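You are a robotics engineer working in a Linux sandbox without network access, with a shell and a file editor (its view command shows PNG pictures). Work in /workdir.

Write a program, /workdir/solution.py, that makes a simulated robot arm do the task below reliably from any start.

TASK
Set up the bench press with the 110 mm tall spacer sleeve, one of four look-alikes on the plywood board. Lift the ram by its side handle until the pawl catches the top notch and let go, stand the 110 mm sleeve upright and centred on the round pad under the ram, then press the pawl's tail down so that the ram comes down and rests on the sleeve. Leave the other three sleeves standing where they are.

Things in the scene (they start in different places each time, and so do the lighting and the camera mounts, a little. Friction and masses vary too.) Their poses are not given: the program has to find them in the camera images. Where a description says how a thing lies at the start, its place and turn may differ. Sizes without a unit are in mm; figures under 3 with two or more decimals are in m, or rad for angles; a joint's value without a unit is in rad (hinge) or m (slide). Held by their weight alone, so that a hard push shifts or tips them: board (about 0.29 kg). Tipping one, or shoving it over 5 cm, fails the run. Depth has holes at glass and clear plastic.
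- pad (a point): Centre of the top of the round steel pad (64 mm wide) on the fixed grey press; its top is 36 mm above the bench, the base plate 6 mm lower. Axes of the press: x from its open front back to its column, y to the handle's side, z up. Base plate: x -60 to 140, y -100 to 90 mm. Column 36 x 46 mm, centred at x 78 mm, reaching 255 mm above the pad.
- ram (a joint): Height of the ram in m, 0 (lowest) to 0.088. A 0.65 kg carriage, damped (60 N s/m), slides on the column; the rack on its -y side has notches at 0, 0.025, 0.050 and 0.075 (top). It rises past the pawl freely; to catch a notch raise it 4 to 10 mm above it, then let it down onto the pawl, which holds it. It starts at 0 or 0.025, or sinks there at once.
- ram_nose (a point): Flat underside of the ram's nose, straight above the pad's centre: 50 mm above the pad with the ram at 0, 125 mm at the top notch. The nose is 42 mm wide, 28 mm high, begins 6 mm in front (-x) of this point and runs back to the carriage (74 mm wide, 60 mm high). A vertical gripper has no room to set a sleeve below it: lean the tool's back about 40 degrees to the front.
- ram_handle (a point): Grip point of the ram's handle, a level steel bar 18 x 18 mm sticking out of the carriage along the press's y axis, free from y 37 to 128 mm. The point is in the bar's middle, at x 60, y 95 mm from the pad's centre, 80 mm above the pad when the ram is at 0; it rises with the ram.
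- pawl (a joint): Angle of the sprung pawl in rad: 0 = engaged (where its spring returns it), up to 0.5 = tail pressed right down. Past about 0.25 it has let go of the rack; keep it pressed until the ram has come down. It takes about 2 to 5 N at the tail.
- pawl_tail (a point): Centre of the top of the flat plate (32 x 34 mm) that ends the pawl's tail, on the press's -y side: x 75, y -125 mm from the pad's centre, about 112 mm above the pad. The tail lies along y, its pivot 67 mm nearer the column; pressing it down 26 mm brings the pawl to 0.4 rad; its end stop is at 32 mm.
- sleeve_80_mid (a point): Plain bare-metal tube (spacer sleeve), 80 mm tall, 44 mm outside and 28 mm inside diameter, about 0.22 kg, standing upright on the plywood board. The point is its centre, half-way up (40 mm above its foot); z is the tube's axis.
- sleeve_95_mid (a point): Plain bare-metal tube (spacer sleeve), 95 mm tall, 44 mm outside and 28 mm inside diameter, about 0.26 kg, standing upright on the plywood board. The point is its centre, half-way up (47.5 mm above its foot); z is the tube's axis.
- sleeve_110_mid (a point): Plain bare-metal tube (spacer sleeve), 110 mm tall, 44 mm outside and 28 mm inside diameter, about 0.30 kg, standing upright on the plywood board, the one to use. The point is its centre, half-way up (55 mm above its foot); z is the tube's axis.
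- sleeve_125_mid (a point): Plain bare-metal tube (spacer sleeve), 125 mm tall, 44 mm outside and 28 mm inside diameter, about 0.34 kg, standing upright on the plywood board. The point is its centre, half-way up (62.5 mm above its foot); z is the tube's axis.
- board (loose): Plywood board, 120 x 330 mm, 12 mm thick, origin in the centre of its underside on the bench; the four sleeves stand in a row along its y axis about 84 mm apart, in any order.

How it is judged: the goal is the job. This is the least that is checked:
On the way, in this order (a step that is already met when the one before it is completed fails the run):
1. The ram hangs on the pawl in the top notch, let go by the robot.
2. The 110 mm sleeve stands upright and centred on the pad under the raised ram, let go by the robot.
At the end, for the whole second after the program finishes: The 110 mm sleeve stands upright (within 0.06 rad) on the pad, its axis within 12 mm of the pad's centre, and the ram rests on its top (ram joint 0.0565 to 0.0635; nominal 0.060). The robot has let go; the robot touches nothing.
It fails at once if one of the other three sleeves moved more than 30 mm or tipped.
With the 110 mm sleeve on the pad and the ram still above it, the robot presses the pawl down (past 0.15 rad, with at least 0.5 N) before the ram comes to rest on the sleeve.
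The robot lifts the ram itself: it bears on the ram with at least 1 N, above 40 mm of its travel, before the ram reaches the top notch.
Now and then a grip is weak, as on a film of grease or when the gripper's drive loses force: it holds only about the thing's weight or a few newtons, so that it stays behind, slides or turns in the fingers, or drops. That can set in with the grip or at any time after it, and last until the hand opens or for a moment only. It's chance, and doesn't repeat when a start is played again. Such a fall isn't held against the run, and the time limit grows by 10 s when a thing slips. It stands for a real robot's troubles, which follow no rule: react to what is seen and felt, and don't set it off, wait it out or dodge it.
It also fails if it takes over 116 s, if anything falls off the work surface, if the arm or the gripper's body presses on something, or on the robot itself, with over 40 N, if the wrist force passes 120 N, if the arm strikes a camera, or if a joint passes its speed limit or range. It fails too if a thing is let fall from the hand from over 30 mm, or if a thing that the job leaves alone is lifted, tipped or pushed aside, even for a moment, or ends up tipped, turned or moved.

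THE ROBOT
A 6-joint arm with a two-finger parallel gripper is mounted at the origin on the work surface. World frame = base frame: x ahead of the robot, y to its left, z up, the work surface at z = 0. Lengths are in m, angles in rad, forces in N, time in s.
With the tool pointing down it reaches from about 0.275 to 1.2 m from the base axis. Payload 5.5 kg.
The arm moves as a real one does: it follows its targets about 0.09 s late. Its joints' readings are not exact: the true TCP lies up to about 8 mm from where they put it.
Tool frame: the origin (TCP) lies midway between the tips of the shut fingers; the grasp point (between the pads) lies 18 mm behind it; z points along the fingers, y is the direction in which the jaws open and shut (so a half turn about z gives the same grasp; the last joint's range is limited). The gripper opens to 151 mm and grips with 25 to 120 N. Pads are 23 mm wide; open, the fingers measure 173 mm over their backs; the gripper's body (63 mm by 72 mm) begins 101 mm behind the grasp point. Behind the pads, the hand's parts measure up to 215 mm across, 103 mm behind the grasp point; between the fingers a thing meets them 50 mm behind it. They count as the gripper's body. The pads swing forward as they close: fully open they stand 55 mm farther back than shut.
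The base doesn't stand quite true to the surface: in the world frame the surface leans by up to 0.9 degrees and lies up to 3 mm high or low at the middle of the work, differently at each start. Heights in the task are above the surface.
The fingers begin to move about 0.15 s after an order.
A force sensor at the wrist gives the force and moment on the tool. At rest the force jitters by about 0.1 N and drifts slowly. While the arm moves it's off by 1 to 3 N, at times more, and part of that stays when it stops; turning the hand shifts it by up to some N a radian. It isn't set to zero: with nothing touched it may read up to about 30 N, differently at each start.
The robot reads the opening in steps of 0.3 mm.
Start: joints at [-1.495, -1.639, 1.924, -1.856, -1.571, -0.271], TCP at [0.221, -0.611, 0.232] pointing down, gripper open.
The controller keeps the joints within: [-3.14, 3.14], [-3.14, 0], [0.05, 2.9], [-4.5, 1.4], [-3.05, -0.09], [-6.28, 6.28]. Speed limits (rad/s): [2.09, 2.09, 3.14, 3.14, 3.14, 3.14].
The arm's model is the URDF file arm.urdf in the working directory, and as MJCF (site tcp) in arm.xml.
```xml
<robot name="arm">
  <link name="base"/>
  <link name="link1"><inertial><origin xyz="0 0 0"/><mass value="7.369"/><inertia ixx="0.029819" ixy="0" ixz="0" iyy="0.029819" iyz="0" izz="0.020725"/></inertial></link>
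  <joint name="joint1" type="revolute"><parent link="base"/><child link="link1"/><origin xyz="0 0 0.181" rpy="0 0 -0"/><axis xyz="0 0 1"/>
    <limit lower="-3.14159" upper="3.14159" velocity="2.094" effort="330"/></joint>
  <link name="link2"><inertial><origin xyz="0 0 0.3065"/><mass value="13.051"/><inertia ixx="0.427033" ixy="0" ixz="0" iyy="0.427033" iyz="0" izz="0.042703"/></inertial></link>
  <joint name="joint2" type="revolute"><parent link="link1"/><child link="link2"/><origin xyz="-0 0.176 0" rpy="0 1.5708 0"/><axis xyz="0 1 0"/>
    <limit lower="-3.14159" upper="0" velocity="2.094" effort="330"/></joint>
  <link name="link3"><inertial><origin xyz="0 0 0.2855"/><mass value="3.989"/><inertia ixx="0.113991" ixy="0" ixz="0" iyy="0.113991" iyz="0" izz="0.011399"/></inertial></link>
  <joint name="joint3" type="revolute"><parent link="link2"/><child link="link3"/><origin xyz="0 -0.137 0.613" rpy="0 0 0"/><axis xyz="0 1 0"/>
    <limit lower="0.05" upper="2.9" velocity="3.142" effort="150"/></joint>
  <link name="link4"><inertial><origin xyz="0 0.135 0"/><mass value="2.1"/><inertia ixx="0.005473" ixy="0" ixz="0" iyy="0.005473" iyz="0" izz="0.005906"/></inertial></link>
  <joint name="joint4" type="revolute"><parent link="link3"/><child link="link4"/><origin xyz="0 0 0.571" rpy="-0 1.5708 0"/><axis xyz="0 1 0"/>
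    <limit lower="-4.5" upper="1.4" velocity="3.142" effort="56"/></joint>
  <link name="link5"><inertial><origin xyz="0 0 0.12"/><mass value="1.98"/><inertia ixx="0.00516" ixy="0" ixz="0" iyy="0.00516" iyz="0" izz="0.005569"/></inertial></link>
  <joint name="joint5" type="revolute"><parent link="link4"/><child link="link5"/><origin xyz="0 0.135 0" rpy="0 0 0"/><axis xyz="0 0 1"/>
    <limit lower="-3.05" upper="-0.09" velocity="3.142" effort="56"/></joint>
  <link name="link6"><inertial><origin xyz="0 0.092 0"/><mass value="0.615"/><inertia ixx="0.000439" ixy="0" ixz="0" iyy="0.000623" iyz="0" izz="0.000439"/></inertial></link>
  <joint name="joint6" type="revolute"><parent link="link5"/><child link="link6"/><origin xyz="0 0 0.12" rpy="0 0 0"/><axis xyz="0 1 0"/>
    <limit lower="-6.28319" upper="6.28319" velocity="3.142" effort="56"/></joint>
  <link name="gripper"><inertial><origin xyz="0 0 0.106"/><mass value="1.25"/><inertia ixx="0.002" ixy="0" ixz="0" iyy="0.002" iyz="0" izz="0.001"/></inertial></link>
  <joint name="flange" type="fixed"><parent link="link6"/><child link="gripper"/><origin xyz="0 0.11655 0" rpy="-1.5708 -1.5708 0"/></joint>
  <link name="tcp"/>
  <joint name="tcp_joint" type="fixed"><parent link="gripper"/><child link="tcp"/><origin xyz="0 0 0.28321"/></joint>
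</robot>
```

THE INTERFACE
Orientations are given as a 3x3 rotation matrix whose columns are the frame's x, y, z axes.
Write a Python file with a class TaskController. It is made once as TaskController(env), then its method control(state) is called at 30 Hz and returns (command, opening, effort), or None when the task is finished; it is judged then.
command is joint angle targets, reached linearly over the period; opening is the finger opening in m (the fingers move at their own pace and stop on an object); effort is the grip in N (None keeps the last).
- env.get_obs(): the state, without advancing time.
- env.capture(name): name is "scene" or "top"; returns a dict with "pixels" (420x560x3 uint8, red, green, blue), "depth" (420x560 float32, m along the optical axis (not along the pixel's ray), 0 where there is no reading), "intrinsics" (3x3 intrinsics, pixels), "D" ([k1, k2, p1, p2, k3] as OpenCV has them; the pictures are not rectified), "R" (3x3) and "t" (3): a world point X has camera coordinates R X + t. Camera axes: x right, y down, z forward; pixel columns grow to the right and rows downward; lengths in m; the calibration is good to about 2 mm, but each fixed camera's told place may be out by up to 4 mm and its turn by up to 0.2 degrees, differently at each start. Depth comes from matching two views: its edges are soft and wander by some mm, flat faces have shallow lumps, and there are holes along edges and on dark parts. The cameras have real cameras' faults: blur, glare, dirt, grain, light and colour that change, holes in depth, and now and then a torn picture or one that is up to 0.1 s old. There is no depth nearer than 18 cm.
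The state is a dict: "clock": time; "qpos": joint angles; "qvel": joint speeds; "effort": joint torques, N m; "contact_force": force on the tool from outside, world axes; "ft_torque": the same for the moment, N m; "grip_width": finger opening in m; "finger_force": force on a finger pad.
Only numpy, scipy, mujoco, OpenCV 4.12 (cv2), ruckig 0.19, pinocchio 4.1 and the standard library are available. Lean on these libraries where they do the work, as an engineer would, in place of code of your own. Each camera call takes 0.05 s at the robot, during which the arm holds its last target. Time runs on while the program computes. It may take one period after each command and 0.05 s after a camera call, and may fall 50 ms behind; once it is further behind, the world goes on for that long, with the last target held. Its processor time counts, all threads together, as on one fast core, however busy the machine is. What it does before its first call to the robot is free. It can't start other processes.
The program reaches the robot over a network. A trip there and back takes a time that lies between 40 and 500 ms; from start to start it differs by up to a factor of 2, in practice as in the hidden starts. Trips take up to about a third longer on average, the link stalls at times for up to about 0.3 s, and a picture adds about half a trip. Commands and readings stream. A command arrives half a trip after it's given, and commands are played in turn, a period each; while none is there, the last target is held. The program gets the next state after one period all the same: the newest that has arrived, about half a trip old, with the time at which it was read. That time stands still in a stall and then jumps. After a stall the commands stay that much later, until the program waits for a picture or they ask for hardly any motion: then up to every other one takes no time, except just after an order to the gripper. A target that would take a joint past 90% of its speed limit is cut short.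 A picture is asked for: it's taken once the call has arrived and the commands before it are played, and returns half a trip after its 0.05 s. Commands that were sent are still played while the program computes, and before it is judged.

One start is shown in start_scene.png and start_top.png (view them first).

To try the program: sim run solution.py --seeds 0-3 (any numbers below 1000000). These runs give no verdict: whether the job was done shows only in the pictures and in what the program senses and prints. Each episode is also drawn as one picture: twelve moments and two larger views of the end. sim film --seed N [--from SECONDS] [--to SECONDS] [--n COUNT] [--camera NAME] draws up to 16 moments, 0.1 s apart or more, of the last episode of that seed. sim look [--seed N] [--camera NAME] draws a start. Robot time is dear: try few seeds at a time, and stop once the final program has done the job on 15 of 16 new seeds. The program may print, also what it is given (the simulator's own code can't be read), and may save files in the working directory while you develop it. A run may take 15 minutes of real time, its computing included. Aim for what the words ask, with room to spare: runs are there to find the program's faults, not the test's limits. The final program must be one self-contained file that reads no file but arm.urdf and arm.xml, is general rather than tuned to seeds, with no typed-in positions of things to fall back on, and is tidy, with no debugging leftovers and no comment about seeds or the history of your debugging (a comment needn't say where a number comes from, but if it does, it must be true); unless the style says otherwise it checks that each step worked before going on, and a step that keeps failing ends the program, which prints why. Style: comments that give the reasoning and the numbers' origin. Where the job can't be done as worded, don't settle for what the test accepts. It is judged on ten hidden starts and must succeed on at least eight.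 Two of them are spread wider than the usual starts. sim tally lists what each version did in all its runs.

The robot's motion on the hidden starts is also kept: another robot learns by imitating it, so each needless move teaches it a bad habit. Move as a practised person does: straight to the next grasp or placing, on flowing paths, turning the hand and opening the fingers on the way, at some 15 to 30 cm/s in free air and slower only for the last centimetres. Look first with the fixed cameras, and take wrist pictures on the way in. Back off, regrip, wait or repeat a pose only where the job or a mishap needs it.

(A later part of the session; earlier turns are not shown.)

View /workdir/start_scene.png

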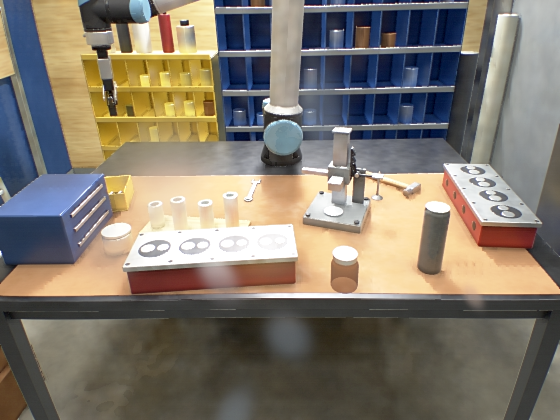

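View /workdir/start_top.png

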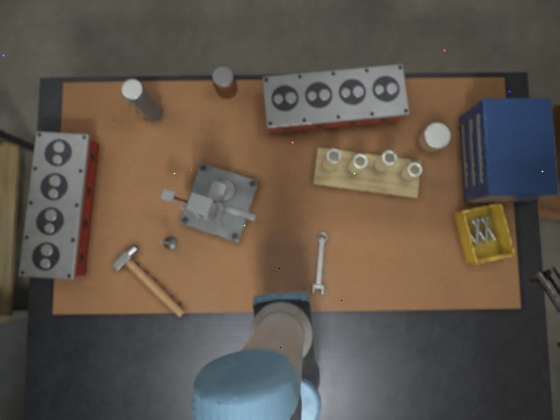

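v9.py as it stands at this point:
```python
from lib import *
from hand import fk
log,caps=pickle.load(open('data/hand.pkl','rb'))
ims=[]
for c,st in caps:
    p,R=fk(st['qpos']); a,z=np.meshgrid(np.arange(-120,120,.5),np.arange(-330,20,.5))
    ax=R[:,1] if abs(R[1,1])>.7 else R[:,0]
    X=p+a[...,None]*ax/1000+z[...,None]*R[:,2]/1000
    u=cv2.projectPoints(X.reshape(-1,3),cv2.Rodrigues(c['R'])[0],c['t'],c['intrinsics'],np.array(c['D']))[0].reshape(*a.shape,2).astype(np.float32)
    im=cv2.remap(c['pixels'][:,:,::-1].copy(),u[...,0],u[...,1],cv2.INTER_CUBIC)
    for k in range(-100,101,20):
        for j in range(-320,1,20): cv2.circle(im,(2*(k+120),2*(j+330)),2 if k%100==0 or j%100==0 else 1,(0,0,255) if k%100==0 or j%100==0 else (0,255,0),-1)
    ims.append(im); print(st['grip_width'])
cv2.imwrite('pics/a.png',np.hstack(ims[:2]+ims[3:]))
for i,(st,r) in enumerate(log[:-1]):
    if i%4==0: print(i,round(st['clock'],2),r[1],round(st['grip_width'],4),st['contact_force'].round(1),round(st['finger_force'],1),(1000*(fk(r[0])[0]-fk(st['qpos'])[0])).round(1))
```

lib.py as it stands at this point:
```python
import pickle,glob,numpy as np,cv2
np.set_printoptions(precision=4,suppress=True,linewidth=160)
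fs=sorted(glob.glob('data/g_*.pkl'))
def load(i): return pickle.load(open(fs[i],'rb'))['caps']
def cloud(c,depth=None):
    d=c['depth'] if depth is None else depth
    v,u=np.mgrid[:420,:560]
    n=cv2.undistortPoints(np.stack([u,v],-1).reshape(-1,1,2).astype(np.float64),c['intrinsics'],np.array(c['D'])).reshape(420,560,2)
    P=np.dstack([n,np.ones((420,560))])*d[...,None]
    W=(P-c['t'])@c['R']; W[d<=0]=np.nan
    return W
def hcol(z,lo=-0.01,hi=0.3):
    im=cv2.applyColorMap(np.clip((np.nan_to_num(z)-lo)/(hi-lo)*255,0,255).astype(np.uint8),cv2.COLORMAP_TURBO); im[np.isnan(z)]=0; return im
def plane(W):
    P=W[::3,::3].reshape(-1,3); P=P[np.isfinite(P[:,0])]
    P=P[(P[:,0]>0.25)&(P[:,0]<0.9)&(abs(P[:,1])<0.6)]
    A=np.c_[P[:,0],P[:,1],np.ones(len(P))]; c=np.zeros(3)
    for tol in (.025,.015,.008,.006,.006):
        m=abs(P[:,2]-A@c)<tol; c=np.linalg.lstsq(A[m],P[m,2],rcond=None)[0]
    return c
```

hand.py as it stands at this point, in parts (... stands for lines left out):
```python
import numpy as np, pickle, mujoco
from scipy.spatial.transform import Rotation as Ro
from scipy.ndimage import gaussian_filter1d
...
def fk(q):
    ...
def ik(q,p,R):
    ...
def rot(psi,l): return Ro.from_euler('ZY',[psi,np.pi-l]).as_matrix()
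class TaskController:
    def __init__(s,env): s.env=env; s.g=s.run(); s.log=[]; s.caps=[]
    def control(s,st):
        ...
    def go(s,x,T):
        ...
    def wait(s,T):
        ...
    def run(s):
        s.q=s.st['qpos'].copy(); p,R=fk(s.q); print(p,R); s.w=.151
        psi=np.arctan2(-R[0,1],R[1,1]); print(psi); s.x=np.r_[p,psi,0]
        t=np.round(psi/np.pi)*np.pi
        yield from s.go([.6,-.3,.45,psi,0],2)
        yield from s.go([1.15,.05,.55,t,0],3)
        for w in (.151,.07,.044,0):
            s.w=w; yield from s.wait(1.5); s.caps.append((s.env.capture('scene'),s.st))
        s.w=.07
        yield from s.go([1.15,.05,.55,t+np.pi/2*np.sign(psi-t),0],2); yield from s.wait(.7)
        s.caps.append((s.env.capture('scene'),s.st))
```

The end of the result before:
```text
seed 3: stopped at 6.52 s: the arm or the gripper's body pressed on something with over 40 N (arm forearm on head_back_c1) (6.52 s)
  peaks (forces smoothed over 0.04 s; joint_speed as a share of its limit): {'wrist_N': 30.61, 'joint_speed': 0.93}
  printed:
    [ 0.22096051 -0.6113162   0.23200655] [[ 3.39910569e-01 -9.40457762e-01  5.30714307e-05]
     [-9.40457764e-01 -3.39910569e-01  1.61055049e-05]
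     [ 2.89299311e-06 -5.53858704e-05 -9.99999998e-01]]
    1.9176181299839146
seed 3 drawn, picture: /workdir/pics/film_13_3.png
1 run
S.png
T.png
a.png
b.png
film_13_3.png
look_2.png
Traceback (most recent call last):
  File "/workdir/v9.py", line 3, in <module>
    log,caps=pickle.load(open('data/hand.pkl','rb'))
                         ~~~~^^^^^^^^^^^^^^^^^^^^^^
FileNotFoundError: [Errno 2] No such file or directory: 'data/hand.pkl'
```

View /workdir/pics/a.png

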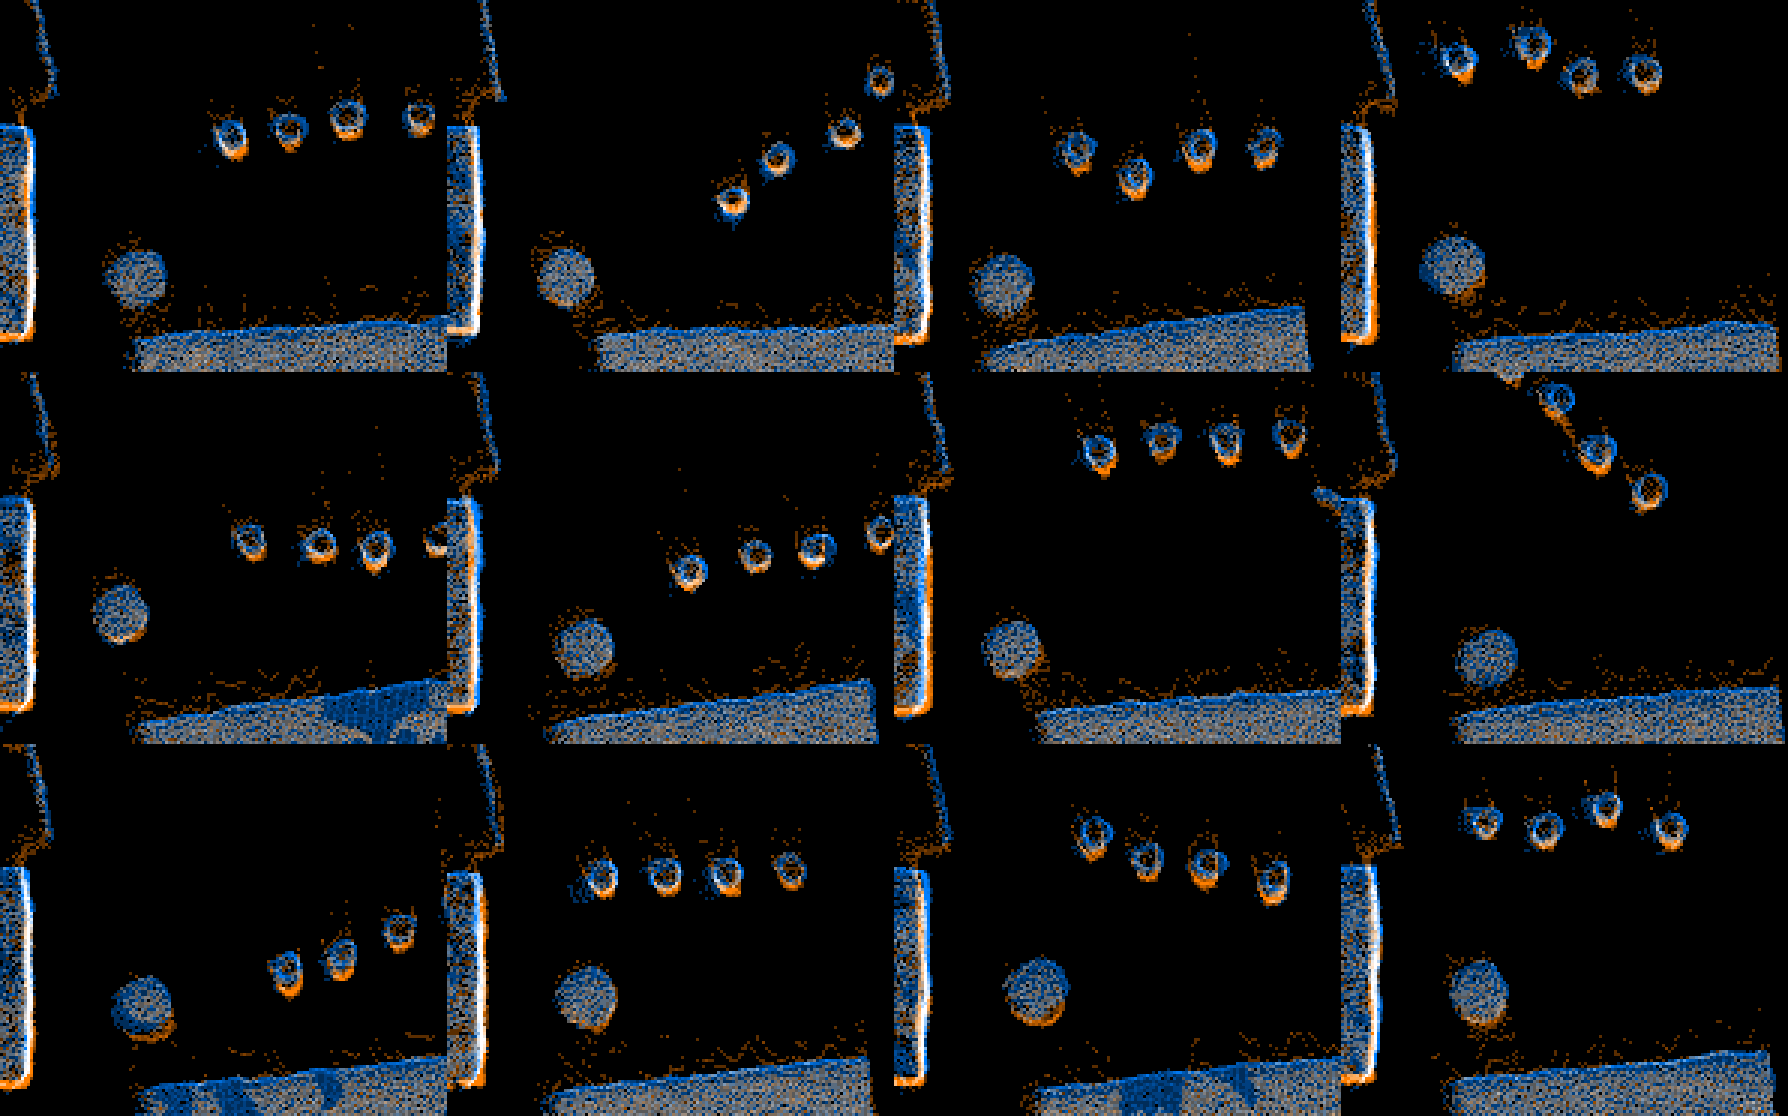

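```bash
cd /workdir; sed -i 's/1.15,.05,.55/1.03,.05,.42/g' hand.py; python3 -c "
from hand import *
q=np.array([-1.495, -1.639, 1.924, -1.856, -1.571, -0.271])
for p in np.vstack([np.linspace([.22,-.61,.23],[.6,-.3,.45],20),np.linspace([.6,-.3,.45],[1.03,.05,.42],20)]): q=ik(q,p,rot(1.92,0))
print(q,fk(q)[0]); assert q[2]>.4" && sim run hand.py --seeds 3-3 && python3 v9.py
```

View /workdir/pics/a.png

```text
[-0.12103903 -0.98258514  0.75508126 -1.34330307 -1.57079466  1.1005573 ] [1.03 0.05 0.42]
seed 3: ran (20.07 s)
  peaks (forces smoothed over 0.04 s; joint_speed as a share of its limit): {'wrist_N': 1.91, 'joint_speed': 0.25}
  printed:
    [ 0.22096051 -0.6113162   0.23200655] [[ 3.39910569e-01 -9.40457762e-01  5.30714307e-05]
     [-9.40457764e-01 -3.39910569e-01  1.61055049e-05]
     [ 2.89299311e-06 -5.53858704e-05 -9.99999998e-01]]
    1.9176181299839146
seed 3 drawn, picture: /workdir/pics/film_14_3.png
1 run
0.150788
0.070081
0.044022000000000006
0.0
0.070081
0 0.0 0.151 0.1508 [2.5 0.1 0.4] 0.0 [0. 0. 0.]
4 0.0 0.151 0.1508 [2.5 0.1 0.4] 0.0 [0.8 0.6 0.5]
8 0.07 0.151 0.1508 [2.4 0.  0.4] 0.0 [7.6 6.2 4.4]
12 0.19 0.151 0.1508 [2.8 0.1 0.3] 0.0 [26.5 21.7 15.2]
16 0.33 0.151 0.1508 [2.3 0.  0.4] 0.0 [51.4 42.2 29.5]
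20 0.47 0.151 0.1508 [ 2.  -0.8 -0. ] 0.0 [76.4 62.7 43.9]
24 0.58 0.151 0.1508 [ 0.5 -0.4 -0.2] 0.0 [97.8 80.2 56.5]
28 0.7 0.151 0.1508 [ 1.1 -1.  -0.4] 0.0 [112.4  92.2  64.8]
32 0.87 0.151 0.1508 [ 3.5  1.2 -0.8] 0.0 [110.4  90.7  63.6]
36 1.0 0.151 0.1508 [ 2.2  0.5 -0.4] 0.0 [110.5  90.9  63.6]
40 1.13 0.151 0.1508 [ 2.3  0.6 -0.8] 0.0 [110.5  90.9  63.5]
44 1.25 0.151 0.1508 [ 2.  -0.5  0.8] 0.0 [113.7  93.5  65.4]
48 1.4 0.151 0.1508 [ 2.6 -0.6 -0.3] 0.0 [110.5  90.9  63.5]
52 1.51 0.151 0.1508 [ 1.7 -1.  -1.2] 0.0 [115.2  94.8  66.3]
56 1.66 0.151 0.1508 [1.7 0.6 0.6] 0.0 [112.1  92.2  64.5]
60 1.79 0.151 0.1508 [ 3.2 -1.3  0.6] 0.0 [112.   92.2  64.4]
64 1.93 0.151 0.1508 [ 2.9 -1.1 -0.6] 0.0 [110.5  90.9  63.6]
68 2.03 0.151 0.1508 [0.8 0.3 0.7] 0.0 [105.7  87.   60.8]
72 2.18 0.151 0.1508 [ 2.2 -0.2 -0.6] 0.0 [81.2 66.9 46.8]
76 2.33 0.151 0.1508 [ 3.4  0.9 -0. ] 0.0 [52.7 43.5 30.3]
80 2.47 0.151 0.1508 [2.6 0.3 0.8] 0.0 [28.4 23.5 16. ]
84 2.59 0.151 0.1508 [ 4.5  0.7 -0.6] 0.0 [15.5 12.8  5.1]
88 2.72 0.151 0.1508 [3.3 0.8 0.2] 0.0 [21.6 17.6 -0.5]
92 2.87 0.151 0.1508 [ 2.8 -0.2  0.1] 0.0 [38.6 31.5 -2.7]
96 3.0 0.151 0.1508 [ 2.2 -0.3 -0. ] 0.0 [57.3 46.6 -4. ]
100 3.12 0.151 0.1508 [ 0.4 -0.4 -0.2] 0.0 [73.1 59.5 -5.2]
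104 3.26 0.151 0.1508 [ 2.3 -0.6  0.2] 0.0 [80.4 65.6 -5.7]
108 3.39 0.151 0.1508 [ 1.4 -1.4 -0.2] 0.0 [81.8 66.8 -5.7]
112 3.53 0.151 0.1508 [1.7 0.9 0. ] 0.0 [80.7 65.8 -5.7]
116 3.67 0.151 0.1508 [ 2.5 -0.2  0.7] 0.0 [80.7 65.8 -5.6]
120 3.78 0.151 0.1508 [ 2.9 -0.1  0.9] 0.0 [83.1 67.7 -5.8]
124 3.92 0.151 0.1508 [3.2 1.  1.2] 0.0 [83.2 67.7 -5.8]
128 4.06 0.151 0.1508 [ 2.7 -1.5  1.1] 0.0 [81.9 66.7 -5.7]
132 4.15 0.151 0.1508 [ 2.9 -0.2 -0.7] 0.0 [88.  71.7 -6.2]
136 4.33 0.151 0.1508 [ 2.7 -0.6 -0.9] 0.0 [81.9 66.7 -5.7]
140 4.46 0.151 0.1508 [1.4 0.2 0.8] 0.0 [81.9 66.8 -5.8]
144 4.56 0.151 0.1508 [ 1.7  0.8 -0.2] 0.0 [86.8 70.7 -6.1]
148 4.72 0.151 0.1508 [ 1.8  0.7 -0.4] 0.0 [82.6 67.3 -5.9]
152 4.85 0.151 0.1508 [ 1.4  1.3 -1.8] 0.0 [84.3 68.7 -5.9]
156 5.0 0.151 0.1508 [ 1.9 -0.3 -0.4] 0.0 [81.9 66.7 -5.8]
160 5.12 0.151 0.1508 [ 2.8 -0.8 -0. ] 0.0 [84.3 68.7 -5.9]
164 5.25 0.151 0.1508 [ 2.3 -1.7  0.6] 0.0 [84.3 68.7 -6. ]
168 5.37 0.151 0.1508 [3.  0.2 0.8] 0.0 [86.4 70.4 -6. ]
172 5.52 0.151 0.1508 [ 1.2  0.2 -0.4] 0.0 [80.7 65.7 -5.7]
176 5.64 0.151 0.1508 [ 1.8 -0.4  0.6] 0.0 [69.9 57.  -5. ]
180 5.78 0.151 0.1508 [ 2.4 -0.5  0.1] 0.0 [51.6 42.2 -3.7]
184 5.92 0.151 0.1508 [-0.1  1.   0. ] 0.0 [31.3 25.5 -2.2]
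188 6.04 0.151 0.1508 [ 1.6 -0.4  1.1] 0.0 [14.8 12.  -1. ]
192 6.2 0.151 0.1508 [ 2.  -0.   0.2] 0.0 [2.6 2.  0.2]
196 6.28 0.151 0.1508 [2.  0.5 0.1] 0.0 [0.6 0.3 0.4]
200 6.47 0.151 0.1508 [1.5 0.1 0.2] 0.0 [ 0.  -0.1  0.2]
204 6.6 0.151 0.1508 [1.4 0.2 0.4] 0.0 [0. 0. 0.]
208 6.73 0.151 0.1508 [1.7 0.1 0.2] 0.0 [-0.  0. -0.]
212 6.86 0.151 0.1508 [1.5 0.2 0.2] 0.0 [-0.  0. -0.]
216 7.0 0.151 0.1508 [ 1.6 -0.   0.3] 0.0 [ 0.  -0.1 -0. ]
220 7.11 0.151 0.1508 [1.4 0.1 0.3] 0.0 [ 0. -0. -0.]
224 7.27 0.151 0.1508 [1.6 0.2 0.3] 0.0 [-0. -0. -0.]
228 8.08 0.07 0.1508 [ 1.5 -0.2  0.1] 0.0 [ 0.  -0.1  0. ]
232 8.19 0.07 0.1508 [ 1.5 -0.2  0.3] 0.0 [-0.  0.  0.]
236 8.36 0.07 0.1508 [1.4 0.1 0.2] 0.0 [-0. -0.  0.]
240 8.49 0.07 0.1508 [1.4 0.1 0.1] 0.0 [-0.   0.   0.1]
244 8.62 0.07 0.1503 [ 2.   0.2 -0. ] 0.0 [0. 0. 0.]
248 8.76 0.07 0.1354 [1.5 0.2 0.2] 0.0 [-0.  0. -0.]
252 8.87 0.07 0.1187 [1.5 0.1 0. ] 0.0 [0.  0.  0.1]
256 9.0 0.07 0.0931 [1.7 0.  0.1] 0.0 [-0. -0.  0.]
260 9.13 0.07 0.0708 [ 1.6  0.1 -0.2] 0.0 [-0.  0. -0.]
264 9.27 0.07 0.0701 [1.4 0.2 0.3] 0.0 [ 0. -0. -0.]
268 9.43 0.07 0.0701 [1.3 0.2 0.4] 0.0 [ 0. -0.  0.]
272 9.53 0.044 0.0701 [ 1.5 -0.1  0.1] 0.0 [-0. -0.  0.]
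276 10.37 0.044 0.0701 [1.3 0.2 0.1] 0.0 [-0.  0. -0.]
280 10.53 0.044 0.0701 [1.5 0.2 0.4] 0.0 [-0.   0.1 -0. ]
284 10.66 0.044 0.0701 [1.4 0.  0.5] 0.0 [0. 0. 0.]
288 10.8 0.044 0.0701 [1.4 0.3 0.4] 0.0 [ 0.  0. -0.]
292 10.93 0.044 0.0557 [1.4 0.2 0.1] 0.0 [-0.  -0.1 -0. ]
296 11.05 0.044 0.044 [1.5 0.2 0.4] 0.0 [ 0.  0. -0.]
300 11.2 0.044 0.044 [1.5 0.2 0.3] 0.0 [-0. -0.  0.]
304 11.33 0.044 0.044 [1.6 0.2 0.2] 0.0 [ 0. -0.  0.]
308 11.46 0.044 0.044 [ 1.5 -0.1  0.2] 0.0 [ 0. -0. -0.]
312 11.6 0.044 0.044 [ 1.4 -0.1  0.1] 0.0 [-0. -0. -0.]
316 11.73 0.044 0.044 [1.5 0.2 0.2] 0.0 [-0.  0. -0.]
320 12.56 0 0.044 [1.4 0.1 0.4] 0.0 [-0. -0. -0.]
324 12.69 0 0.044 [1.4 0.3 0.3] 0.0 [ 0.  -0.   0.1]
328 12.82 0 0.044 [1.6 0.1 0.3] 0.0 [ 0. -0. -0.]
332 12.96 0 0.044 [1.4 0.2 0.3] 0.0 [-0. -0.  0.]
336 13.09 0 0.0336 [1.5 0.1 0.2] 0.0 [-0. -0. -0.]
340 13.22 0 0.0137 [ 1.4 -0.1  0.3] 0.0 [ 0.  -0.1  0.1]
344 13.35 0 0.0 [1.6 0.  0.5] 0.0 [-0. -0. -0.]
348 13.49 0 -0.0 [1.5 0.2 0.3] 0.0 [ 0.  0. -0.]
352 13.62 0 -0.0 [1.3 0.1 0.3] 0.0 [-0. -0.  0.]
356 13.76 0 0.0 [1.4 0.3 0.3] 0.0 [-0.   0.  -0.1]
360 13.89 0 -0.0 [1.5 0.2 0.1] 0.0 [0. 0. 0.]
364 14.7 0.07 -0.0 [1.4 0.2 0.3] 0.0 [ 0. -0.  0.]
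368 14.83 0.07 0.0 [1.1 0.3 0.2] 0.0 [ 0.   0.1 -0. ]
372 14.97 0.07 0.0 [1.4 0.1 0.3] 0.0 [ 0.  0. -0.]
376 15.11 0.07 -0.0 [1.4 0.4 0.3] 0.0 [ 0.   0.1 -0. ]
380 15.22 0.07 0.0025 [1.3 0.2 0.3] 0.0 [-0. -0.  0.]
384 15.38 0.07 0.0263 [1.8 0.4 0.4] 0.0 [-0.  0.  0.]
388 15.51 0.07 0.0476 [ 2.1  0.1 -0. ] 0.0 [ 0. -0.  0.]
392 15.63 0.07 0.0676 [2.5 0.1 0.9] 0.0 [-0. -0.  0.]
396 15.77 0.07 0.0701 [ 1.8  0.1 -0.5] 0.0 [ 0. -0.  0.]
400 15.91 0.07 0.0701 [ 1.9  0.1 -0.3] 0.0 [ 0. -0. -0.]
404 16.02 0.07 0.0701 [ 1.3 -0.6 -0.6] 0.0 [-0. -0.  0.]
408 16.15 0.07 0.0701 [ 1.8  0.2 -0.1] 0.0 [-0.  0.  0.]
412 16.31 0.07 0.0701 [ 2.2 -0.1  0.6] 0.0 [ 0.  0. -0.]
416 16.43 0.07 0.0701 [ 0.8 -0.3 -0. ] 0.0 [-0. -0.  0.]
420 16.56 0.07 0.0701 [ 2.3 -0.1  0. ] 0.0 [-0.1  0.1 -0. ]
424 16.69 0.07 0.0701 [ 1.8 -0.7  0.4] 0.0 [0. 0. 0.]
428 16.83 0.07 0.0701 [ 3.   0.8 -0.7] 0.0 [-0.  0. -0.]
432 16.96 0.07 0.0701 [2.6 0.5 0.8] 0.0 [-0. -0.  0.]
436 17.1 0.07 0.0701 [2.7 0.4 0.5] 0.0 [-0.  0.  0.]
440 17.21 0.07 0.0701 [ 3.  -0.4  0.1] 0.0 [ 0.  -0.1  0.1]
444 17.38 0.07 0.0701 [ 2.9 -0.8  0. ] 0.0 [-0.  0.  0.]
448 17.51 0.07 0.0701 [ 2.6 -0.5 -0.4] 0.0 [-0.   0.1  0. ]
452 17.61 0.07 0.0701 [ 2.6 -0.3  0.1] 0.0 [-0.  0. -0.]
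456 17.77 0.07 0.0701 [ 2.7 -0.2  0.1] 0.0 [-0.  0. -0.]
```

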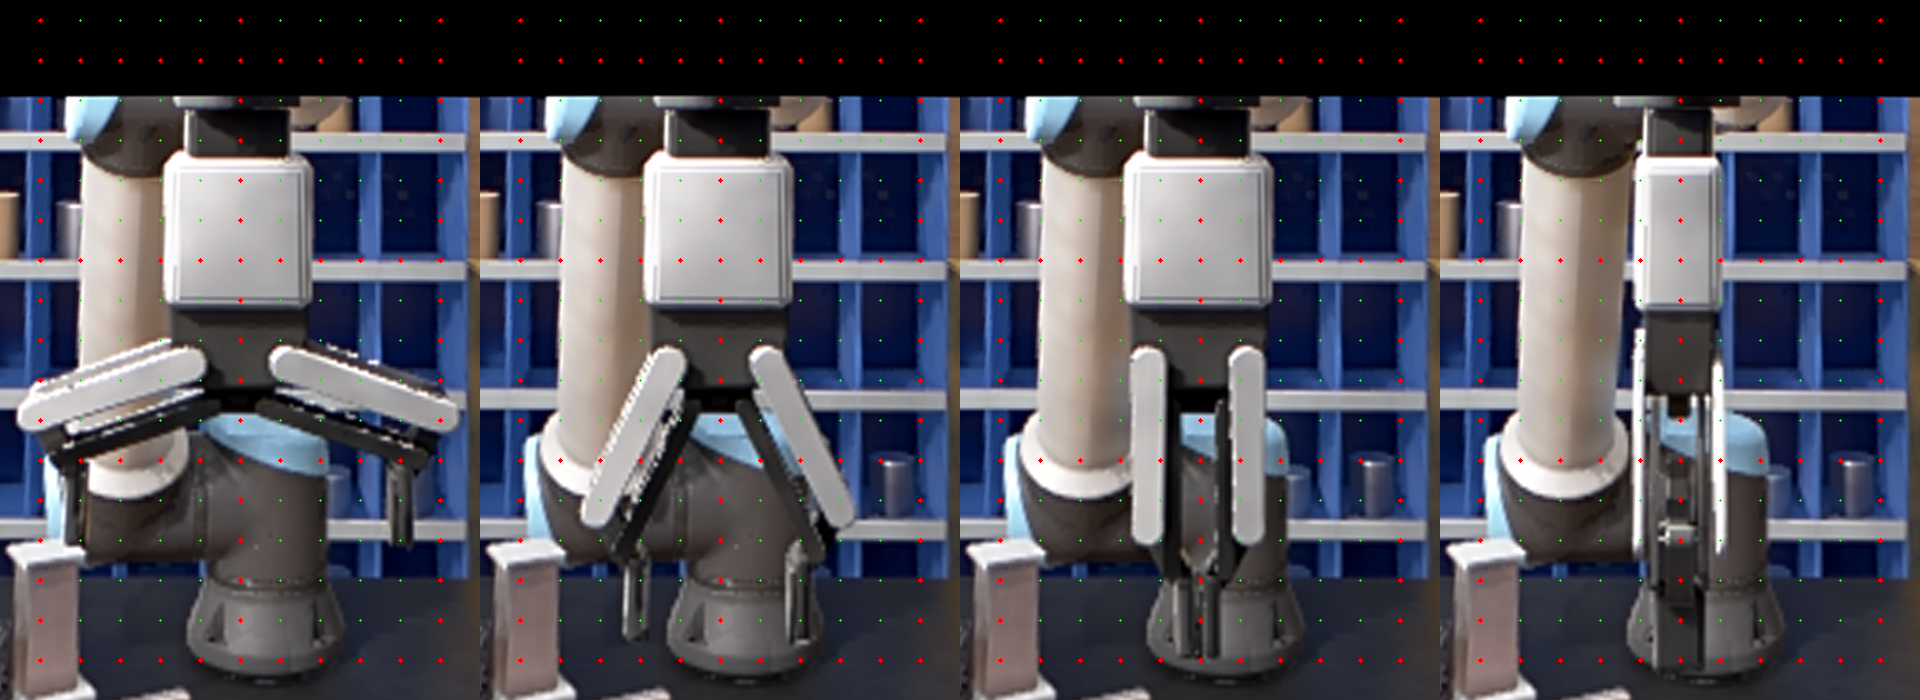

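```bash
cd /workdir; cat > p1.py <<'E'
"""Set up the bench press with the 110 mm spacer sleeve.

The job: raise the ram to its top notch, stand the 110 mm sleeve on the pad, trip the pawl.

Seeing: the task gives the shapes of the press and the sleeves, so they are found by rendering
those shapes as depth pictures and fitting them to what the two fixed cameras report.

Moving: a reading answers a command up to 0.6 s late, too late to steer by. The moves are
therefore planned whole, and each step is checked where the hand has to stand anyway.

Cameras and arm are each out by several mm, together enough to miss the pad. Two measurements
remove that: the gripped handle gives the error along the press's x axis, and a picture of the
held sleeve next to the press gives it across.

Lengths are in m. Places are in the bench frame: the world frame, levelled so that the bench is
z = 0. A hand pose is (x, y, z, heading, lean): the grasp point, the direction in which the
fingers point as seen from above, and their angle from straight down. The jaws stay level.
"""
import itertools
import os
from collections import deque

import cv2
import mujoco
import numpy as np
from scipy import ndimage
from scipy.optimize import least_squares
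from scipy.spatial import cKDTree
from scipy.spatial.transform import Rotation

cv2.setNumThreads(1)  # Every thread's time is charged to the run.

MM = 1e-3
RATE = 30
UP = np.array([0.0, 0.0, 1.0])

# The press, in its own frame (origin on the pad's top). Sizes are the task's; those marked
# "seen" were read off depth pictures. Boxes are x0, x1, y0, y1, z0, z1.
PAD_HEIGHT, PAD_RADIUS = 36 * MM, 32 * MM
PRESS_BOXES = MM * np.array([
    [-60, 140, -100, 90, -36, -6],   # base plate
    [60, 96, -23, 23, -6, 255],      # column
    [56, 100, -27, 27, 249, 255],    # its cap (seen)
    [86, 102, -78, -44, -6, 118],    # pawl's post (seen)
    [71, 79, -108, -45, 104, 112],   # pawl's lever (seen)
    [59, 91, -142, -108, 108, 112],  # pawl's tail
])
RAM_BOXES = MM * np.array([
    [50, 106, -37, 37, 50, 110],     # carriage (length seen)
    [-6, 50, -21, 21, 50, 78],       # nose
    [51, 69, 37, 128, 71, 89],       # handle
    [68, 82, -44, -30, 60, 165],     # rack (seen)
])
COLUMN_X, COLUMN_TOP = 78 * MM, 255 * MM
HANDLE, HANDLE_WIDTH = MM * np.array([60, 95, 80]), 18 * MM
PAWL_TAIL = MM * np.array([75, -125, 112])
NOTCHES = MM * np.array([0, 25, 50, 75])
RAM_TRAVEL, RAM_ON_SLEEVE = 88 * MM, 60 * MM

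# The sleeves and their board, from the task.
LENGTHS = MM * np.array([80, 95, 110, 125])
LENGTH, RADIUS, BORE = 110 * MM, 22 * MM, 14 * MM
SPACING, BOARD = 84 * MM, 12 * MM

# The plane of the bench is fitted around this point in front of the robot.
BENCH_MIDDLE = np.array([0.55, 0.0, 0.0])


class Failure(Exception):
    """A step did not work; the message says why."""


def turn_z(angle):
    c, s = np.cos(angle), np.sin(angle)
    return np.array([[c, -s, 0], [s, c, 0], [0, 0, 1]])


def turn_up_to(axis):
    """The smallest rotation that takes the z axis to the given direction."""
    return Rotation.align_vectors([axis], [UP])[0].as_matrix()


def wrap(angle):
    return (angle + np.pi) % (2 * np.pi) - np.pi


# ---------------------------------------------------------------- shapes

FAR = 9.0  # Depth of a ray that hits nothing.


class Tube:
    """A sleeve (or, without a bore, a disc), given by its middle and its axis."""

    def __init__(self, middle, length=LENGTH, axis=UP, radius=RADIUS, bore=BORE):
        self.middle, self.axis = np.array(middle, float), axis / np.linalg.norm(axis)
        self.length, self.radius, self.bore = length, radius, bore

    @classmethod
    def standing(cls, xy, floor, length=LENGTH):
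        return cls([xy[0], xy[1], floor + length / 2], length)

    @property
    def tilt(self):
        return np.arccos(min(abs(self.axis[2]), 1.0))

    def corners(self):
        reach = np.abs(self.axis) * self.length / 2 + self.radius * np.sqrt(1 - self.axis ** 2)
        return self.middle + reach * np.array(list(itertools.product((-1, 1), repeat=3)))

    def cast(self, origin, rays):
        """Depth at which each ray (a column of rays) meets the tube."""
        offset = origin - self.middle
        height, climb = offset @ self.axis, self.axis @ rays + 1e-9
        offset, flat = offset - height * self.axis, rays - np.outer(self.axis, climb)
        scale = (flat ** 2).sum(0) + 1e-12
        nearest = -(offset @ flat) / scale
        miss = offset @ offset / scale - nearest ** 2
        outer, inner = (np.sqrt(np.maximum(r * r / scale - miss, 0))
                        for r in (self.radius, self.bore))
        ends = (np.array([[-0.5], [0.5]]) * self.length - height) / climb
        enter = np.maximum(nearest - outer, ends.min(0))
        enter = np.where(np.abs(enter - nearest) < inner, nearest + inner, enter)
        return np.where(enter < np.minimum(nearest + outer, ends.max(0)), enter, FAR)

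    def distance(self, points):
        along = (points - self.middle) @ self.axis
        across = np.linalg.norm(points - self.middle - np.outer(along, self.axis), axis=1)
        return box_distance(np.c_[across - self.radius, np.abs(along) - self.length / 2])


def box_distance(excess):
    """Signed distance to a box, from how far a point lies beyond its faces on each axis."""
    return np.linalg.norm(np.maximum(excess, 0), axis=-1) + np.minimum(excess.max(-1), 0)


class Press:
    def __init__(self, x, y, yaw, ram):
        self.pad, self.yaw, self.ram = np.array([x, y, PAD_HEIGHT]), yaw, ram
        self.axes = turn_z(yaw)
        self.boxes = np.vstack([PRESS_BOXES, RAM_BOXES + [0, 0, 0, 0, ram, ram]])

    def with_ram(self, ram):
        return Press(*self.pad[:2], self.yaw, ram)

    def point(self, local):
        return self.pad + np.asarray(local) @ self.axes.T

    def local(self, points):
        return (points - self.pad) @ self.axes

    def corners(self):
        return self.point([c for box in self.boxes for c in itertools.product(*box.reshape(3, 2))])

    def cast(self, origin, rays):
        disc = Tube(self.pad - 3 * MM * UP, 6 * MM, radius=PAD_RADIUS, bore=0)
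        depth = disc.cast(origin, rays)
        inverse = (1 / (self.axes.T @ rays + 1e-9)).astype(np.float32)
        for box in (self.boxes.reshape(-1, 3, 2) - self.local(origin)[:, None]).astype(np.float32):
            a, b = box[:, :1] * inverse, box[:, 1:] * inverse
            enter, leave = np.minimum(a, b).max(0), np.maximum(a, b).min(0)
            depth = np.where(enter < np.minimum(leave, depth), enter, depth)
        return depth

    def distance(self, points):
        local = self.local(points)[:, None]
        excess = np.maximum(self.boxes[:, 0::2] - local, local - self.boxes[:, 1::2])
        return box_distance(excess).min(1)


# ---------------------------------------------------------------- seeing

class Camera:
    """A fixed camera. Its pose is levelled on the bench as it sees it, so that its errors of
    height and tilt drop out of all heights."""

    def __init__(self, shot):
        self.matrix, self.distortion = shot["intrinsics"], np.array(shot["D"], float)
        self.depth = shot["depth"]
        rows, columns = np.indices(self.depth.shape, np.float32)
        flat = cv2.undistortPoints(np.dstack([columns, rows]).reshape(-1, 1, 2),
                                   self.matrix, self.distortion).reshape(*rows.shape, 2)
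        self.origin = -shot["R"].T @ shot["t"]
        self.rays = np.dstack([flat, np.ones_like(rows)]) @ shot["R"]

        # The bench is within 13 mm of z = 0 here; the band then narrows to the depth's lumps.
        points = self.points()[::7] - BENCH_MIDDLE
        points = points[(np.abs(points[:, :2]) < [0.33, 0.6]).all(1)]
        terms, plane = np.c_[points[:, :2], np.ones(len(points))], np.zeros(3)
        for band in MM * np.array([25, 15, 8, 6, 6]):
            flush = np.abs(points[:, 2] - terms @ plane) < band
            plane = np.linalg.lstsq(terms[flush], points[flush, 2], rcond=None)[0]
        if flush.sum() < 500:
            raise Failure("a camera does not show the bench")
        self.bench_normal, self.bench_height = np.array([-plane[0], -plane[1], 1]), plane[2]
        level = turn_up_to(self.bench_normal)
        self.origin = (self.origin - BENCH_MIDDLE - plane[2] * UP) @ level + BENCH_MIDDLE
        self.rays, self.rotation = self.rays @ level, shot["R"] @ level

    def points(self, mask=True):
        mask = mask & (self.depth > 0)
        return self.origin + self.rays[mask] * self.depth[mask][:, None]

    def solid_points(self):
        """The points without those that soft edges smear through the air."""
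        filled = np.where(self.depth > 0, self.depth, FAR).astype(np.float32)
        window = np.ones((3, 3), np.uint8)
        return self.points(cv2.dilate(self.depth, window) - cv2.erode(filled, window) < 30 * MM)

    def project(self, points):
        return cv2.projectPoints(points, cv2.Rodrigues(self.rotation)[0],
                                 -self.rotation @ self.origin, self.matrix,
                                 self.distortion)[0][:, 0]


class Patch:
    """The part of a depth picture around some points, ready to be compared with shapes."""

    def __init__(self, camera, around, floor=0.0):
        pixels = camera.project(around)
        size = np.array(camera.depth.shape[::-1])
        low = np.clip(pixels.min(0).astype(int) - 5, 0, size - 4)
        high = np.clip(pixels.max(0).astype(int) + 6, low + 4, size)
        window = np.s_[low[1]:high[1], low[0]:high[0]]
        self.origin, self.rays = camera.origin, camera.rays[window].reshape(-1, 3).T.copy()
        self.valid = camera.depth[window] > 0
        self.cover = np.maximum(self.blur(self.valid, 0.8), 1e-3)
        # Whatever lies well behind counts as one backdrop, so it needs no model.
        self.far = ((around - camera.origin) @ camera.rotation[2]).max() + 20 * MM
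        self.backdrop = np.minimum((floor - self.origin[2]) / np.minimum(self.rays[2], -1e-3),
                                   self.far + 30 * MM)
        self.seen = self.soften(camera.depth[window])
        # Faces are off by about 5 mm, edges by about half a pixel's worth of their slope.
        slope = np.hypot(*np.gradient(self.seen))
        self.noise = np.hypot(5 * MM, 0.5 * ndimage.maximum_filter(slope, 3))[self.valid]

    @staticmethod
    def blur(image, sigma):
        return cv2.GaussianBlur(image.astype(np.float32), (0, 0), sigma)

    def soften(self, depth):
        return self.blur(np.minimum(depth, self.far) * self.valid, 0.8) / self.cover

    def errors(self, shapes):
        """Rendered less seen depth, in units of the noise. The cameras blur by about a pixel."""
        depth = np.min([self.backdrop] + [s.cast(self.origin, self.rays) for s in shapes], axis=0)
        depth = self.soften(self.blur(depth.reshape(self.valid.shape), 1.1))
        return (depth - self.seen)[self.valid] / self.noise

    def cost(self, shapes):
        return np.log1p(self.errors(shapes) ** 2).sum()

    def agreement(self, shape, others=()):
        """The share of the shape's pixels at which the picture shows it."""
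        behind = np.min([self.backdrop] + [s.cast(self.origin, self.rays) for s in others], axis=0)
        own = (shape.cast(self.origin, self.rays) < behind)[self.valid.ravel()]
        return (np.abs(self.errors([shape, *others])[own]) < 2.5).sum() / max(own.sum(), 30)


def fit(patches, shapes_of, guess, steps):
    """The parameters at which shapes_of(parameters) looks most like the patches.

    A rendering changes in jumps of a pixel, so slopes are taken over steps of about half one.
    """
    guess, steps = np.array(guess, float), np.array(steps)

    def errors(x):
        shapes = shapes_of(guess + x * steps)
        return np.concatenate([patch.errors(shapes) for patch in patches] + [0.05 * x])

    def slopes(x):
        return np.transpose([(errors(x + e) - errors(x - e)) / 2 for e in np.eye(len(x))])

    result = least_squares(errors, np.zeros(len(guess)), slopes, loss="soft_l1", max_nfev=12)
    return guess + result.x * steps


def island_centres(points, radius, least):
    """Centres of free-standing round patches in the plan view of points, and their scores."""
    cell, corner = 4 * MM, np.array([0.0, -1.0])
    edges = [corner[0] + np.arange(0, 1.3, cell), corner[1] + np.arange(0, 2.0, cell)]
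    taken = np.histogram2d(*points[:, :2].T, edges)[0] > 0
    taken = ndimage.binary_closing(taken, np.ones((2, 2)))
    r = np.hypot(*np.mgrid[-12:13, -12:13]) * cell
    rim, moat = (r > radius / 2) & (r < radius), (r > radius + 10 * MM) & (r < radius + 22 * MM)
    score = cv2.filter2D(taken.astype(np.float32), -1, rim / rim.sum() - moat / moat.sum())
    score = cv2.GaussianBlur(score, (0, 0), 1.0)
    peaks = np.argwhere((score == ndimage.maximum_filter(score, 11)) & (score > least))
    return corner + (peaks + 0.5) * cell, score[tuple(peaks.T)]


def ram_height(cameras, press, others=()):
    """The ram's height that suits the pictures best."""
    around = press.point(list(itertools.product((-6 * MM, 70 * MM), (-37 * MM, 37 * MM),
                                                (50 * MM, 190 * MM))))
    patches = [Patch(camera, around) for camera in cameras]
    heights = np.arange(-5 * MM, RAM_TRAVEL, 2.5 * MM)
    return min(heights, key=lambda h: sum(p.cost([press.with_ram(h), *others]) for p in patches))


def nearest_notch(height):
    return NOTCHES[np.abs(NOTCHES - height).argmin()]


def find_press(top, scene):
    """Find the press, and shift both cameras so that they agree on where it stands."""
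    points = top.points()
    cap = points[np.abs(points[:, 2] - PAD_HEIGHT - COLUMN_TOP) < 15 * MM]
    centres, scores = island_centres(cap, RADIUS, 0.25)
    trials = []
    for centre in centres[np.argsort(-scores)[:3]]:
        def turned(yaw):
            return Press(*(centre - COLUMN_X * turn_z(yaw)[:2, 0]), yaw, NOTCHES[1] / 2)
        patch = Patch(top, np.vstack([turned(k * np.pi / 2).corners() for k in range(4)]))
        best = min(map(turned, np.radians(np.arange(0, 360, 8))), key=lambda p: patch.cost([p]))
        trials.append((patch.cost([best]) - patch.cost([]), best))
    if not trials:
        raise Failure("the press's column is not in the top picture")
    press = min(trials, key=lambda trial: trial[0])[1]

    steps = [1.5 * MM, 1.5 * MM, 0.015, 2 * MM]
    patch = Patch(top, press.corners())
    press = Press(*fit([patch], lambda x: [Press(*x)], [*press.pad[:2], press.yaw, press.ram], steps))
    press = press.with_ram(nearest_notch(ram_height([top, scene], press)))
    side = Patch(scene, press.corners())
    xy = fit([side], lambda x: [Press(*x, press.yaw, press.ram)], press.pad[:2], steps[:2])
    gap = np.r_[xy - press.pad[:2], 0]
    if patch.agreement(press) < 0.6 or np.linalg.norm(gap) > 25 * MM:
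        raise Failure("the pictures do not match the press")
    # Both cameras judge y equally well; x is the scene camera's depth, its weakest direction.
    shift = gap * [0.2, 0.5, 0]
    top.origin, scene.origin = top.origin + shift, scene.origin + shift - gap
    return Press(*(press.pad + shift)[:2], press.yaw, press.ram)


def find_sleeves(top, scene, press):
    """The four sleeves, shortest first."""
    points = np.vstack([top.points(), scene.points()])
    points = points[(points[:, 2] > 50 * MM) & (points[:, 2] < 150 * MM)]
    centres, scores = island_centres(points, RADIUS, 0.25)
    free = press.distance(np.c_[centres, np.full(len(centres), 0.14)]) > 15 * MM
    centres, scores = centres[free], scores[free]
    rows = []
    for a, b in itertools.combinations(centres, 2):
        if abs(np.linalg.norm(a - b) - 3 * SPACING) < 40 * MM:
            misses = np.linalg.norm(np.linspace(a, b, 4)[:, None] - centres, axis=2)
            if misses.min(1).max() < 0.6 * SPACING and len(set(misses.argmin(1))) == 4:
                rows.append(misses.argmin(1))
    if not rows:
        raise Failure("no row of four sleeves is to be seen")
    row = centres[max(rows, key=lambda r: scores[r].sum())]

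    sleeves = [Tube.standing(xy, BOARD, LENGTHS.mean()) for xy in row]
    patches = [[Patch(camera, Tube.standing(xy, 50 * MM, 90 * MM).corners(), BOARD)
                for camera in (top, scene)] for xy in row]
    # Two rounds, because one sleeve can hide part of the next from the scene camera.
    for i in [*range(4)] * 2:
        rest = sleeves[:i] + sleeves[i + 1:] + [press]
        x = fit(patches[i], lambda x: [Tube.standing(x[:2], BOARD, x[2]), *rest[:3]],
                [*sleeves[i].middle[:2], sleeves[i].length], MM * np.array([1.5, 1.5, 3]))
        sleeves[i] = Tube.standing(x[:2], BOARD, x[2])

    # The lengths differ by 15 mm. Their order is trusted if, apart from an error common to
    # all, each is within 6 mm of what it should be.
    sleeves.sort(key=lambda s: s.length)
    errors = [s.length for s in sleeves] - LENGTHS
    print('   len', (errors*1000).round(1), scores[max(rows, key=lambda r: scores[r].sum())].round(2), len(rows))
    if np.abs(errors - errors.mean()).max() > 6 * MM or abs(errors.mean()) > 10 * MM:
        raise Failure("the sleeves' lengths cannot be told apart")
    return [Tube.standing(s.middle, BOARD, length) for s, length in zip(sleeves, LENGTHS)]
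E
cat > t1.py <<'E'
import lib,time,sys
from p1 import *
for i in range(len(lib.fs)):
    C=lib.load(i)
    for f in (0,2,4):
        t=time.process_time()
        top,scene=Camera(C[f]),Camera(C[f+1]); t1=time.process_time()
        try:
            p=find_press(top,scene); t2=time.process_time(); S=find_sleeves(top,scene,p)
            print(i,p.pad[:2],round(p.yaw,3),p.ram,ram_height([scene],p).round(4),round(Patch(top,p.corners()).agreement(p),2),S[2].middle[:2],np.diff([t,t1,t2,time.process_time()]).round(2))
        except Failure as e: print(i,'FAIL',e)
E
OMP_NUM_THREADS=1 python3 t1.py
```

```text
   len [-4.2 -7.2 -5.1 -2.4] [0.81 0.89 0.89 0.9 ] 40
0 [0.5862 0.1747] 2.766 0.025 0.0225 0.99 [ 0.5067 -0.1374] [0.07 0.23 0.22]
   len [-5.2 -8.7 -6.4 -0.8] [0.83 0.86 0.83 0.85] 45
0 [0.5861 0.1753] 2.769 0.025 0.0225 1.0 [ 0.5073 -0.1362] [0.06 0.23 0.23]
   len [-3.8 -3.9 -4.4 -1.8] [0.83 0.88 0.88 0.86] 32
0 [0.5862 0.1752] 2.766 0.025 0.025 1.0 [ 0.5074 -0.1365] [0.05 0.19 0.22]
   len [-8.3 -3.7 -4.2 -0.8] [0.82 0.85 0.87 0.86] 30
1 [0.6095 0.2451] 2.792 0.0 -0.0025 0.99 [ 0.5291 -0.0692] [0.05 0.24 0.19]
   len [-6.7 -2.2 -6.4 -2.8] [0.79 0.87 0.85 0.88] 32
1 [0.6098 0.245 ] 2.793 0.0 0.0 0.99 [ 0.5287 -0.0693] [0.05 0.22 0.19]
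   len [-7.2 -3.  -5.7 -1.6] [0.74 0.88 0.89 0.89] 45
1 [0.6095 0.2447] 2.789 0.0 -0.0025 0.98 [ 0.5289 -0.0688] [0.05 0.26 0.22]
   len [-4.7 -3.  -5.7 -7. ] [0.74 0.8  0.8  0.87] 46
2 [0.599  0.1014] 2.806 0.025 0.025 0.99 [ 0.5849 -0.2797] [0.06 0.25 0.19]
   len [-3.9 -2.8 -6.8 -4.6] [0.86 0.82 0.87 0.86] 42
2 [0.5988 0.1011] 2.806 0.025 0.025 0.99 [ 0.5851 -0.2796] [0.05 0.23 0.21]
   len [-5.  -2.1 -4.9 -5.4] [0.8 0.8 0.8 0.9] 39
2 [0.5989 0.101 ] 2.802 0.025 0.025 0.99 [ 0.5837 -0.2792] [0.05 0.21 0.17]
   len [-6.1 -3.  -3.5 -2.2] [0.83 0.83 0.8  0.82] 58
3 [0.5729 0.1742] 2.678 0.025 0.0225 0.99 [ 0.4106 -0.3454] [0.05 0.21 0.2 ]
   len [-1.2 -2.9 -3.8 -1.7] [0.81 0.84 0.87 0.84] 36
3 [0.5736 0.1741] 2.677 0.025 0.025 0.99 [ 0.4101 -0.3442] [0.05 0.21 0.2 ]
   len [-0.7 -3.4 -3.5 -3.7] [0.85 0.76 0.84 0.83] 48
3 [0.573  0.1741] 2.672 0.025 0.0225 1.0 [ 0.4108 -0.3453] [0.05 0.22 0.2 ]
   len [-6.9 -1.4 -7.1 -3.8] [0.83 0.85 0.83 0.81] 31
4 [0.6002 0.1972] 2.613 0.025 0.025 1.0 [ 0.5804 -0.1743] [0.05 0.24 0.2 ]
   len [-4.1 -3.  -6.9 -6.6] [0.88 0.84 0.83 0.73] 40
4 [0.6    0.1965] 2.602 0.025 0.025 1.0 [ 0.58   -0.1742] [0.05 0.23 0.19]
   len [-5.6 -2.1 -9.  -5.6] [0.75 0.84 0.79 0.8 ] 45
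4 [0.5997 0.1972] 2.607 0.025 0.025 1.0 [ 0.5808 -0.1742] [0.05 0.22 0.19]
   len [-2.9 -4.  -3.4 -1.5] [0.81 0.9  0.87 0.86] 41
5 [0.6238 0.1768] 2.739 0.0 -0.0025 1.0 [ 0.6163 -0.2769] [0.05 0.25 0.19]
   len [-4.5 -6.2 -1.5 -1.8] [0.85 0.9  0.88 0.88] 37
5 [0.6239 0.1767] 2.736 0.0 0.0 1.0 [ 0.6162 -0.2771] [0.05 0.23 0.24]
   len [-2.5 -6.1 -2.  -2.5] [0.83 0.89 0.9  0.85] 31
5 [0.6236 0.1768] 2.733 0.0 0.0 1.0 [ 0.6156 -0.2778] [0.05 0.24 0.21]
   len [-9.3 -4.1 -4.8 -0.9] [0.82 0.81 0.87 0.89] 41
6 [0.6217 0.0419] 2.618 0.025 0.0225 1.0 [ 0.457  -0.3265] [0.05 0.25 0.19]
   len [-7.8 -5.4 -5.  -3.7] [0.74 0.85 0.82 0.83] 33
6 [0.6217 0.0414] 2.614 0.025 0.0225 0.99 [ 0.4561 -0.3267] [0.05 0.25 0.18]
   len [-9.6 -4.  -4.3 -3.8] [0.85 0.85 0.76 0.86] 35
6 [0.6218 0.0421] 2.624 0.025 0.0225 1.0 [ 0.4554 -0.3269] [0.05 0.22 0.19]
   len [-3.5 -3.6 -4.5 -1.8] [0.81 0.76 0.82 0.82] 30
7 [0.5394 0.1852] 2.594 0.025 0.025 1.0 [ 0.3868 -0.3134] [0.05 0.23 0.22]
   len [-2.8 -3.8 -4.5 -0.3] [0.83 0.76 0.8  0.84] 46
7 [0.5397 0.1858] 2.595 0.025 0.025 1.0 [ 0.3857 -0.3132] [0.05 0.24 0.19]
   len [-4.7 -2.8 -5.2 -2. ] [0.81 0.81 0.87 0.9 ] 25
7 [0.5396 0.1854] 2.59 0.025 0.025 1.0 [ 0.3862 -0.3133] [0.05 0.24 0.22]
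   len [-2.9 -3.9 -4.9 -8.1] [0.87 0.88 0.83 0.83] 22
8 [0.5192 0.2609] 3.037 0.025 0.025 0.98 [ 0.6527 -0.2164] [0.05 0.22 0.23]
   len [-2.  -7.  -4.2 -7.6] [0.88 0.88 0.85 0.87] 52
8 [0.5194 0.2608] 3.037 0.025 0.0225 0.99 [ 0.6528 -0.217 ] [0.05 0.21 0.21]
   len [-3.9 -5.1 -4.7 -4.7] [0.83 0.85 0.88 0.87] 43
8 [0.5193 0.2609] 3.044 0.025 0.025 0.99 [ 0.6529 -0.2168] [0.05 0.21 0.18]
   len [-2.3 -3.6 -5.1 -4.1] [0.75 0.83 0.78 0.77] 36
9 [0.5404 0.1002] 2.669 0.025 0.0225 0.99 [ 0.5274 -0.3946] [0.05 0.24 0.21]
   len [-5.3 -4.8 -3.3 -3.2] [0.82 0.88 0.82 0.85] 36
9 [0.5403 0.1003] 2.665 0.025 0.0225 0.99 [ 0.5272 -0.3945] [0.05 0.24 0.19]
   len [-1.8 -2.5 -5.  -3.1] [0.81 0.84 0.84 0.87] 58
9 [0.5405 0.1   ] 2.671 0.025 0.0225 1.0 [ 0.5279 -0.3949] [0.05 0.21 0.2 ]
   len [-4.9 -8.4 -3.4 -4. ] [0.89 0.76 0.83 0.79] 42
10 [0.5008 0.1987] 2.92 0.0 -0.0025 1.0 [ 0.5108 -0.1837] [0.05 0.22 0.21]
   len [-7.2 -3.5 -3.1 -5.1] [0.78 0.84 0.79 0.81] 52
10 [0.5009 0.1991] 2.914 0.0 -0.0025 1.0 [ 0.5113 -0.1839] [0.05 0.23 0.21]
   len [-4.7 -4.4 -2.7 -5.7] [0.89 0.84 0.84 0.83] 15
10 [0.5012 0.1991] 2.914 0.0 -0.005 1.0 [ 0.5105 -0.1834] [0.05 0.23 0.19]
   len [-4.8 -4.6 -4.2 -7.8] [0.87 0.9  0.82 0.88] 28
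11 [0.6112 0.1649] 3.04 0.0 0.0 0.99 [ 0.4353 -0.2459] [0.05 0.23 0.21]
   len [-3.9 -6.9 -5.  -5.4] [0.85 0.85 0.88 0.82] 44
11 [0.6113 0.1654] 3.046 0.0 0.0 0.99 [ 0.4351 -0.2473] [0.05 0.21 0.2 ]
   len [-3.9 -7.4 -3.9 -3.6] [0.84 0.84 0.86 0.89] 41
11 [0.6109 0.1654] 3.044 0.0 0.0 0.99 [ 0.4339 -0.2474] [0.05 0.24 0.22]
```

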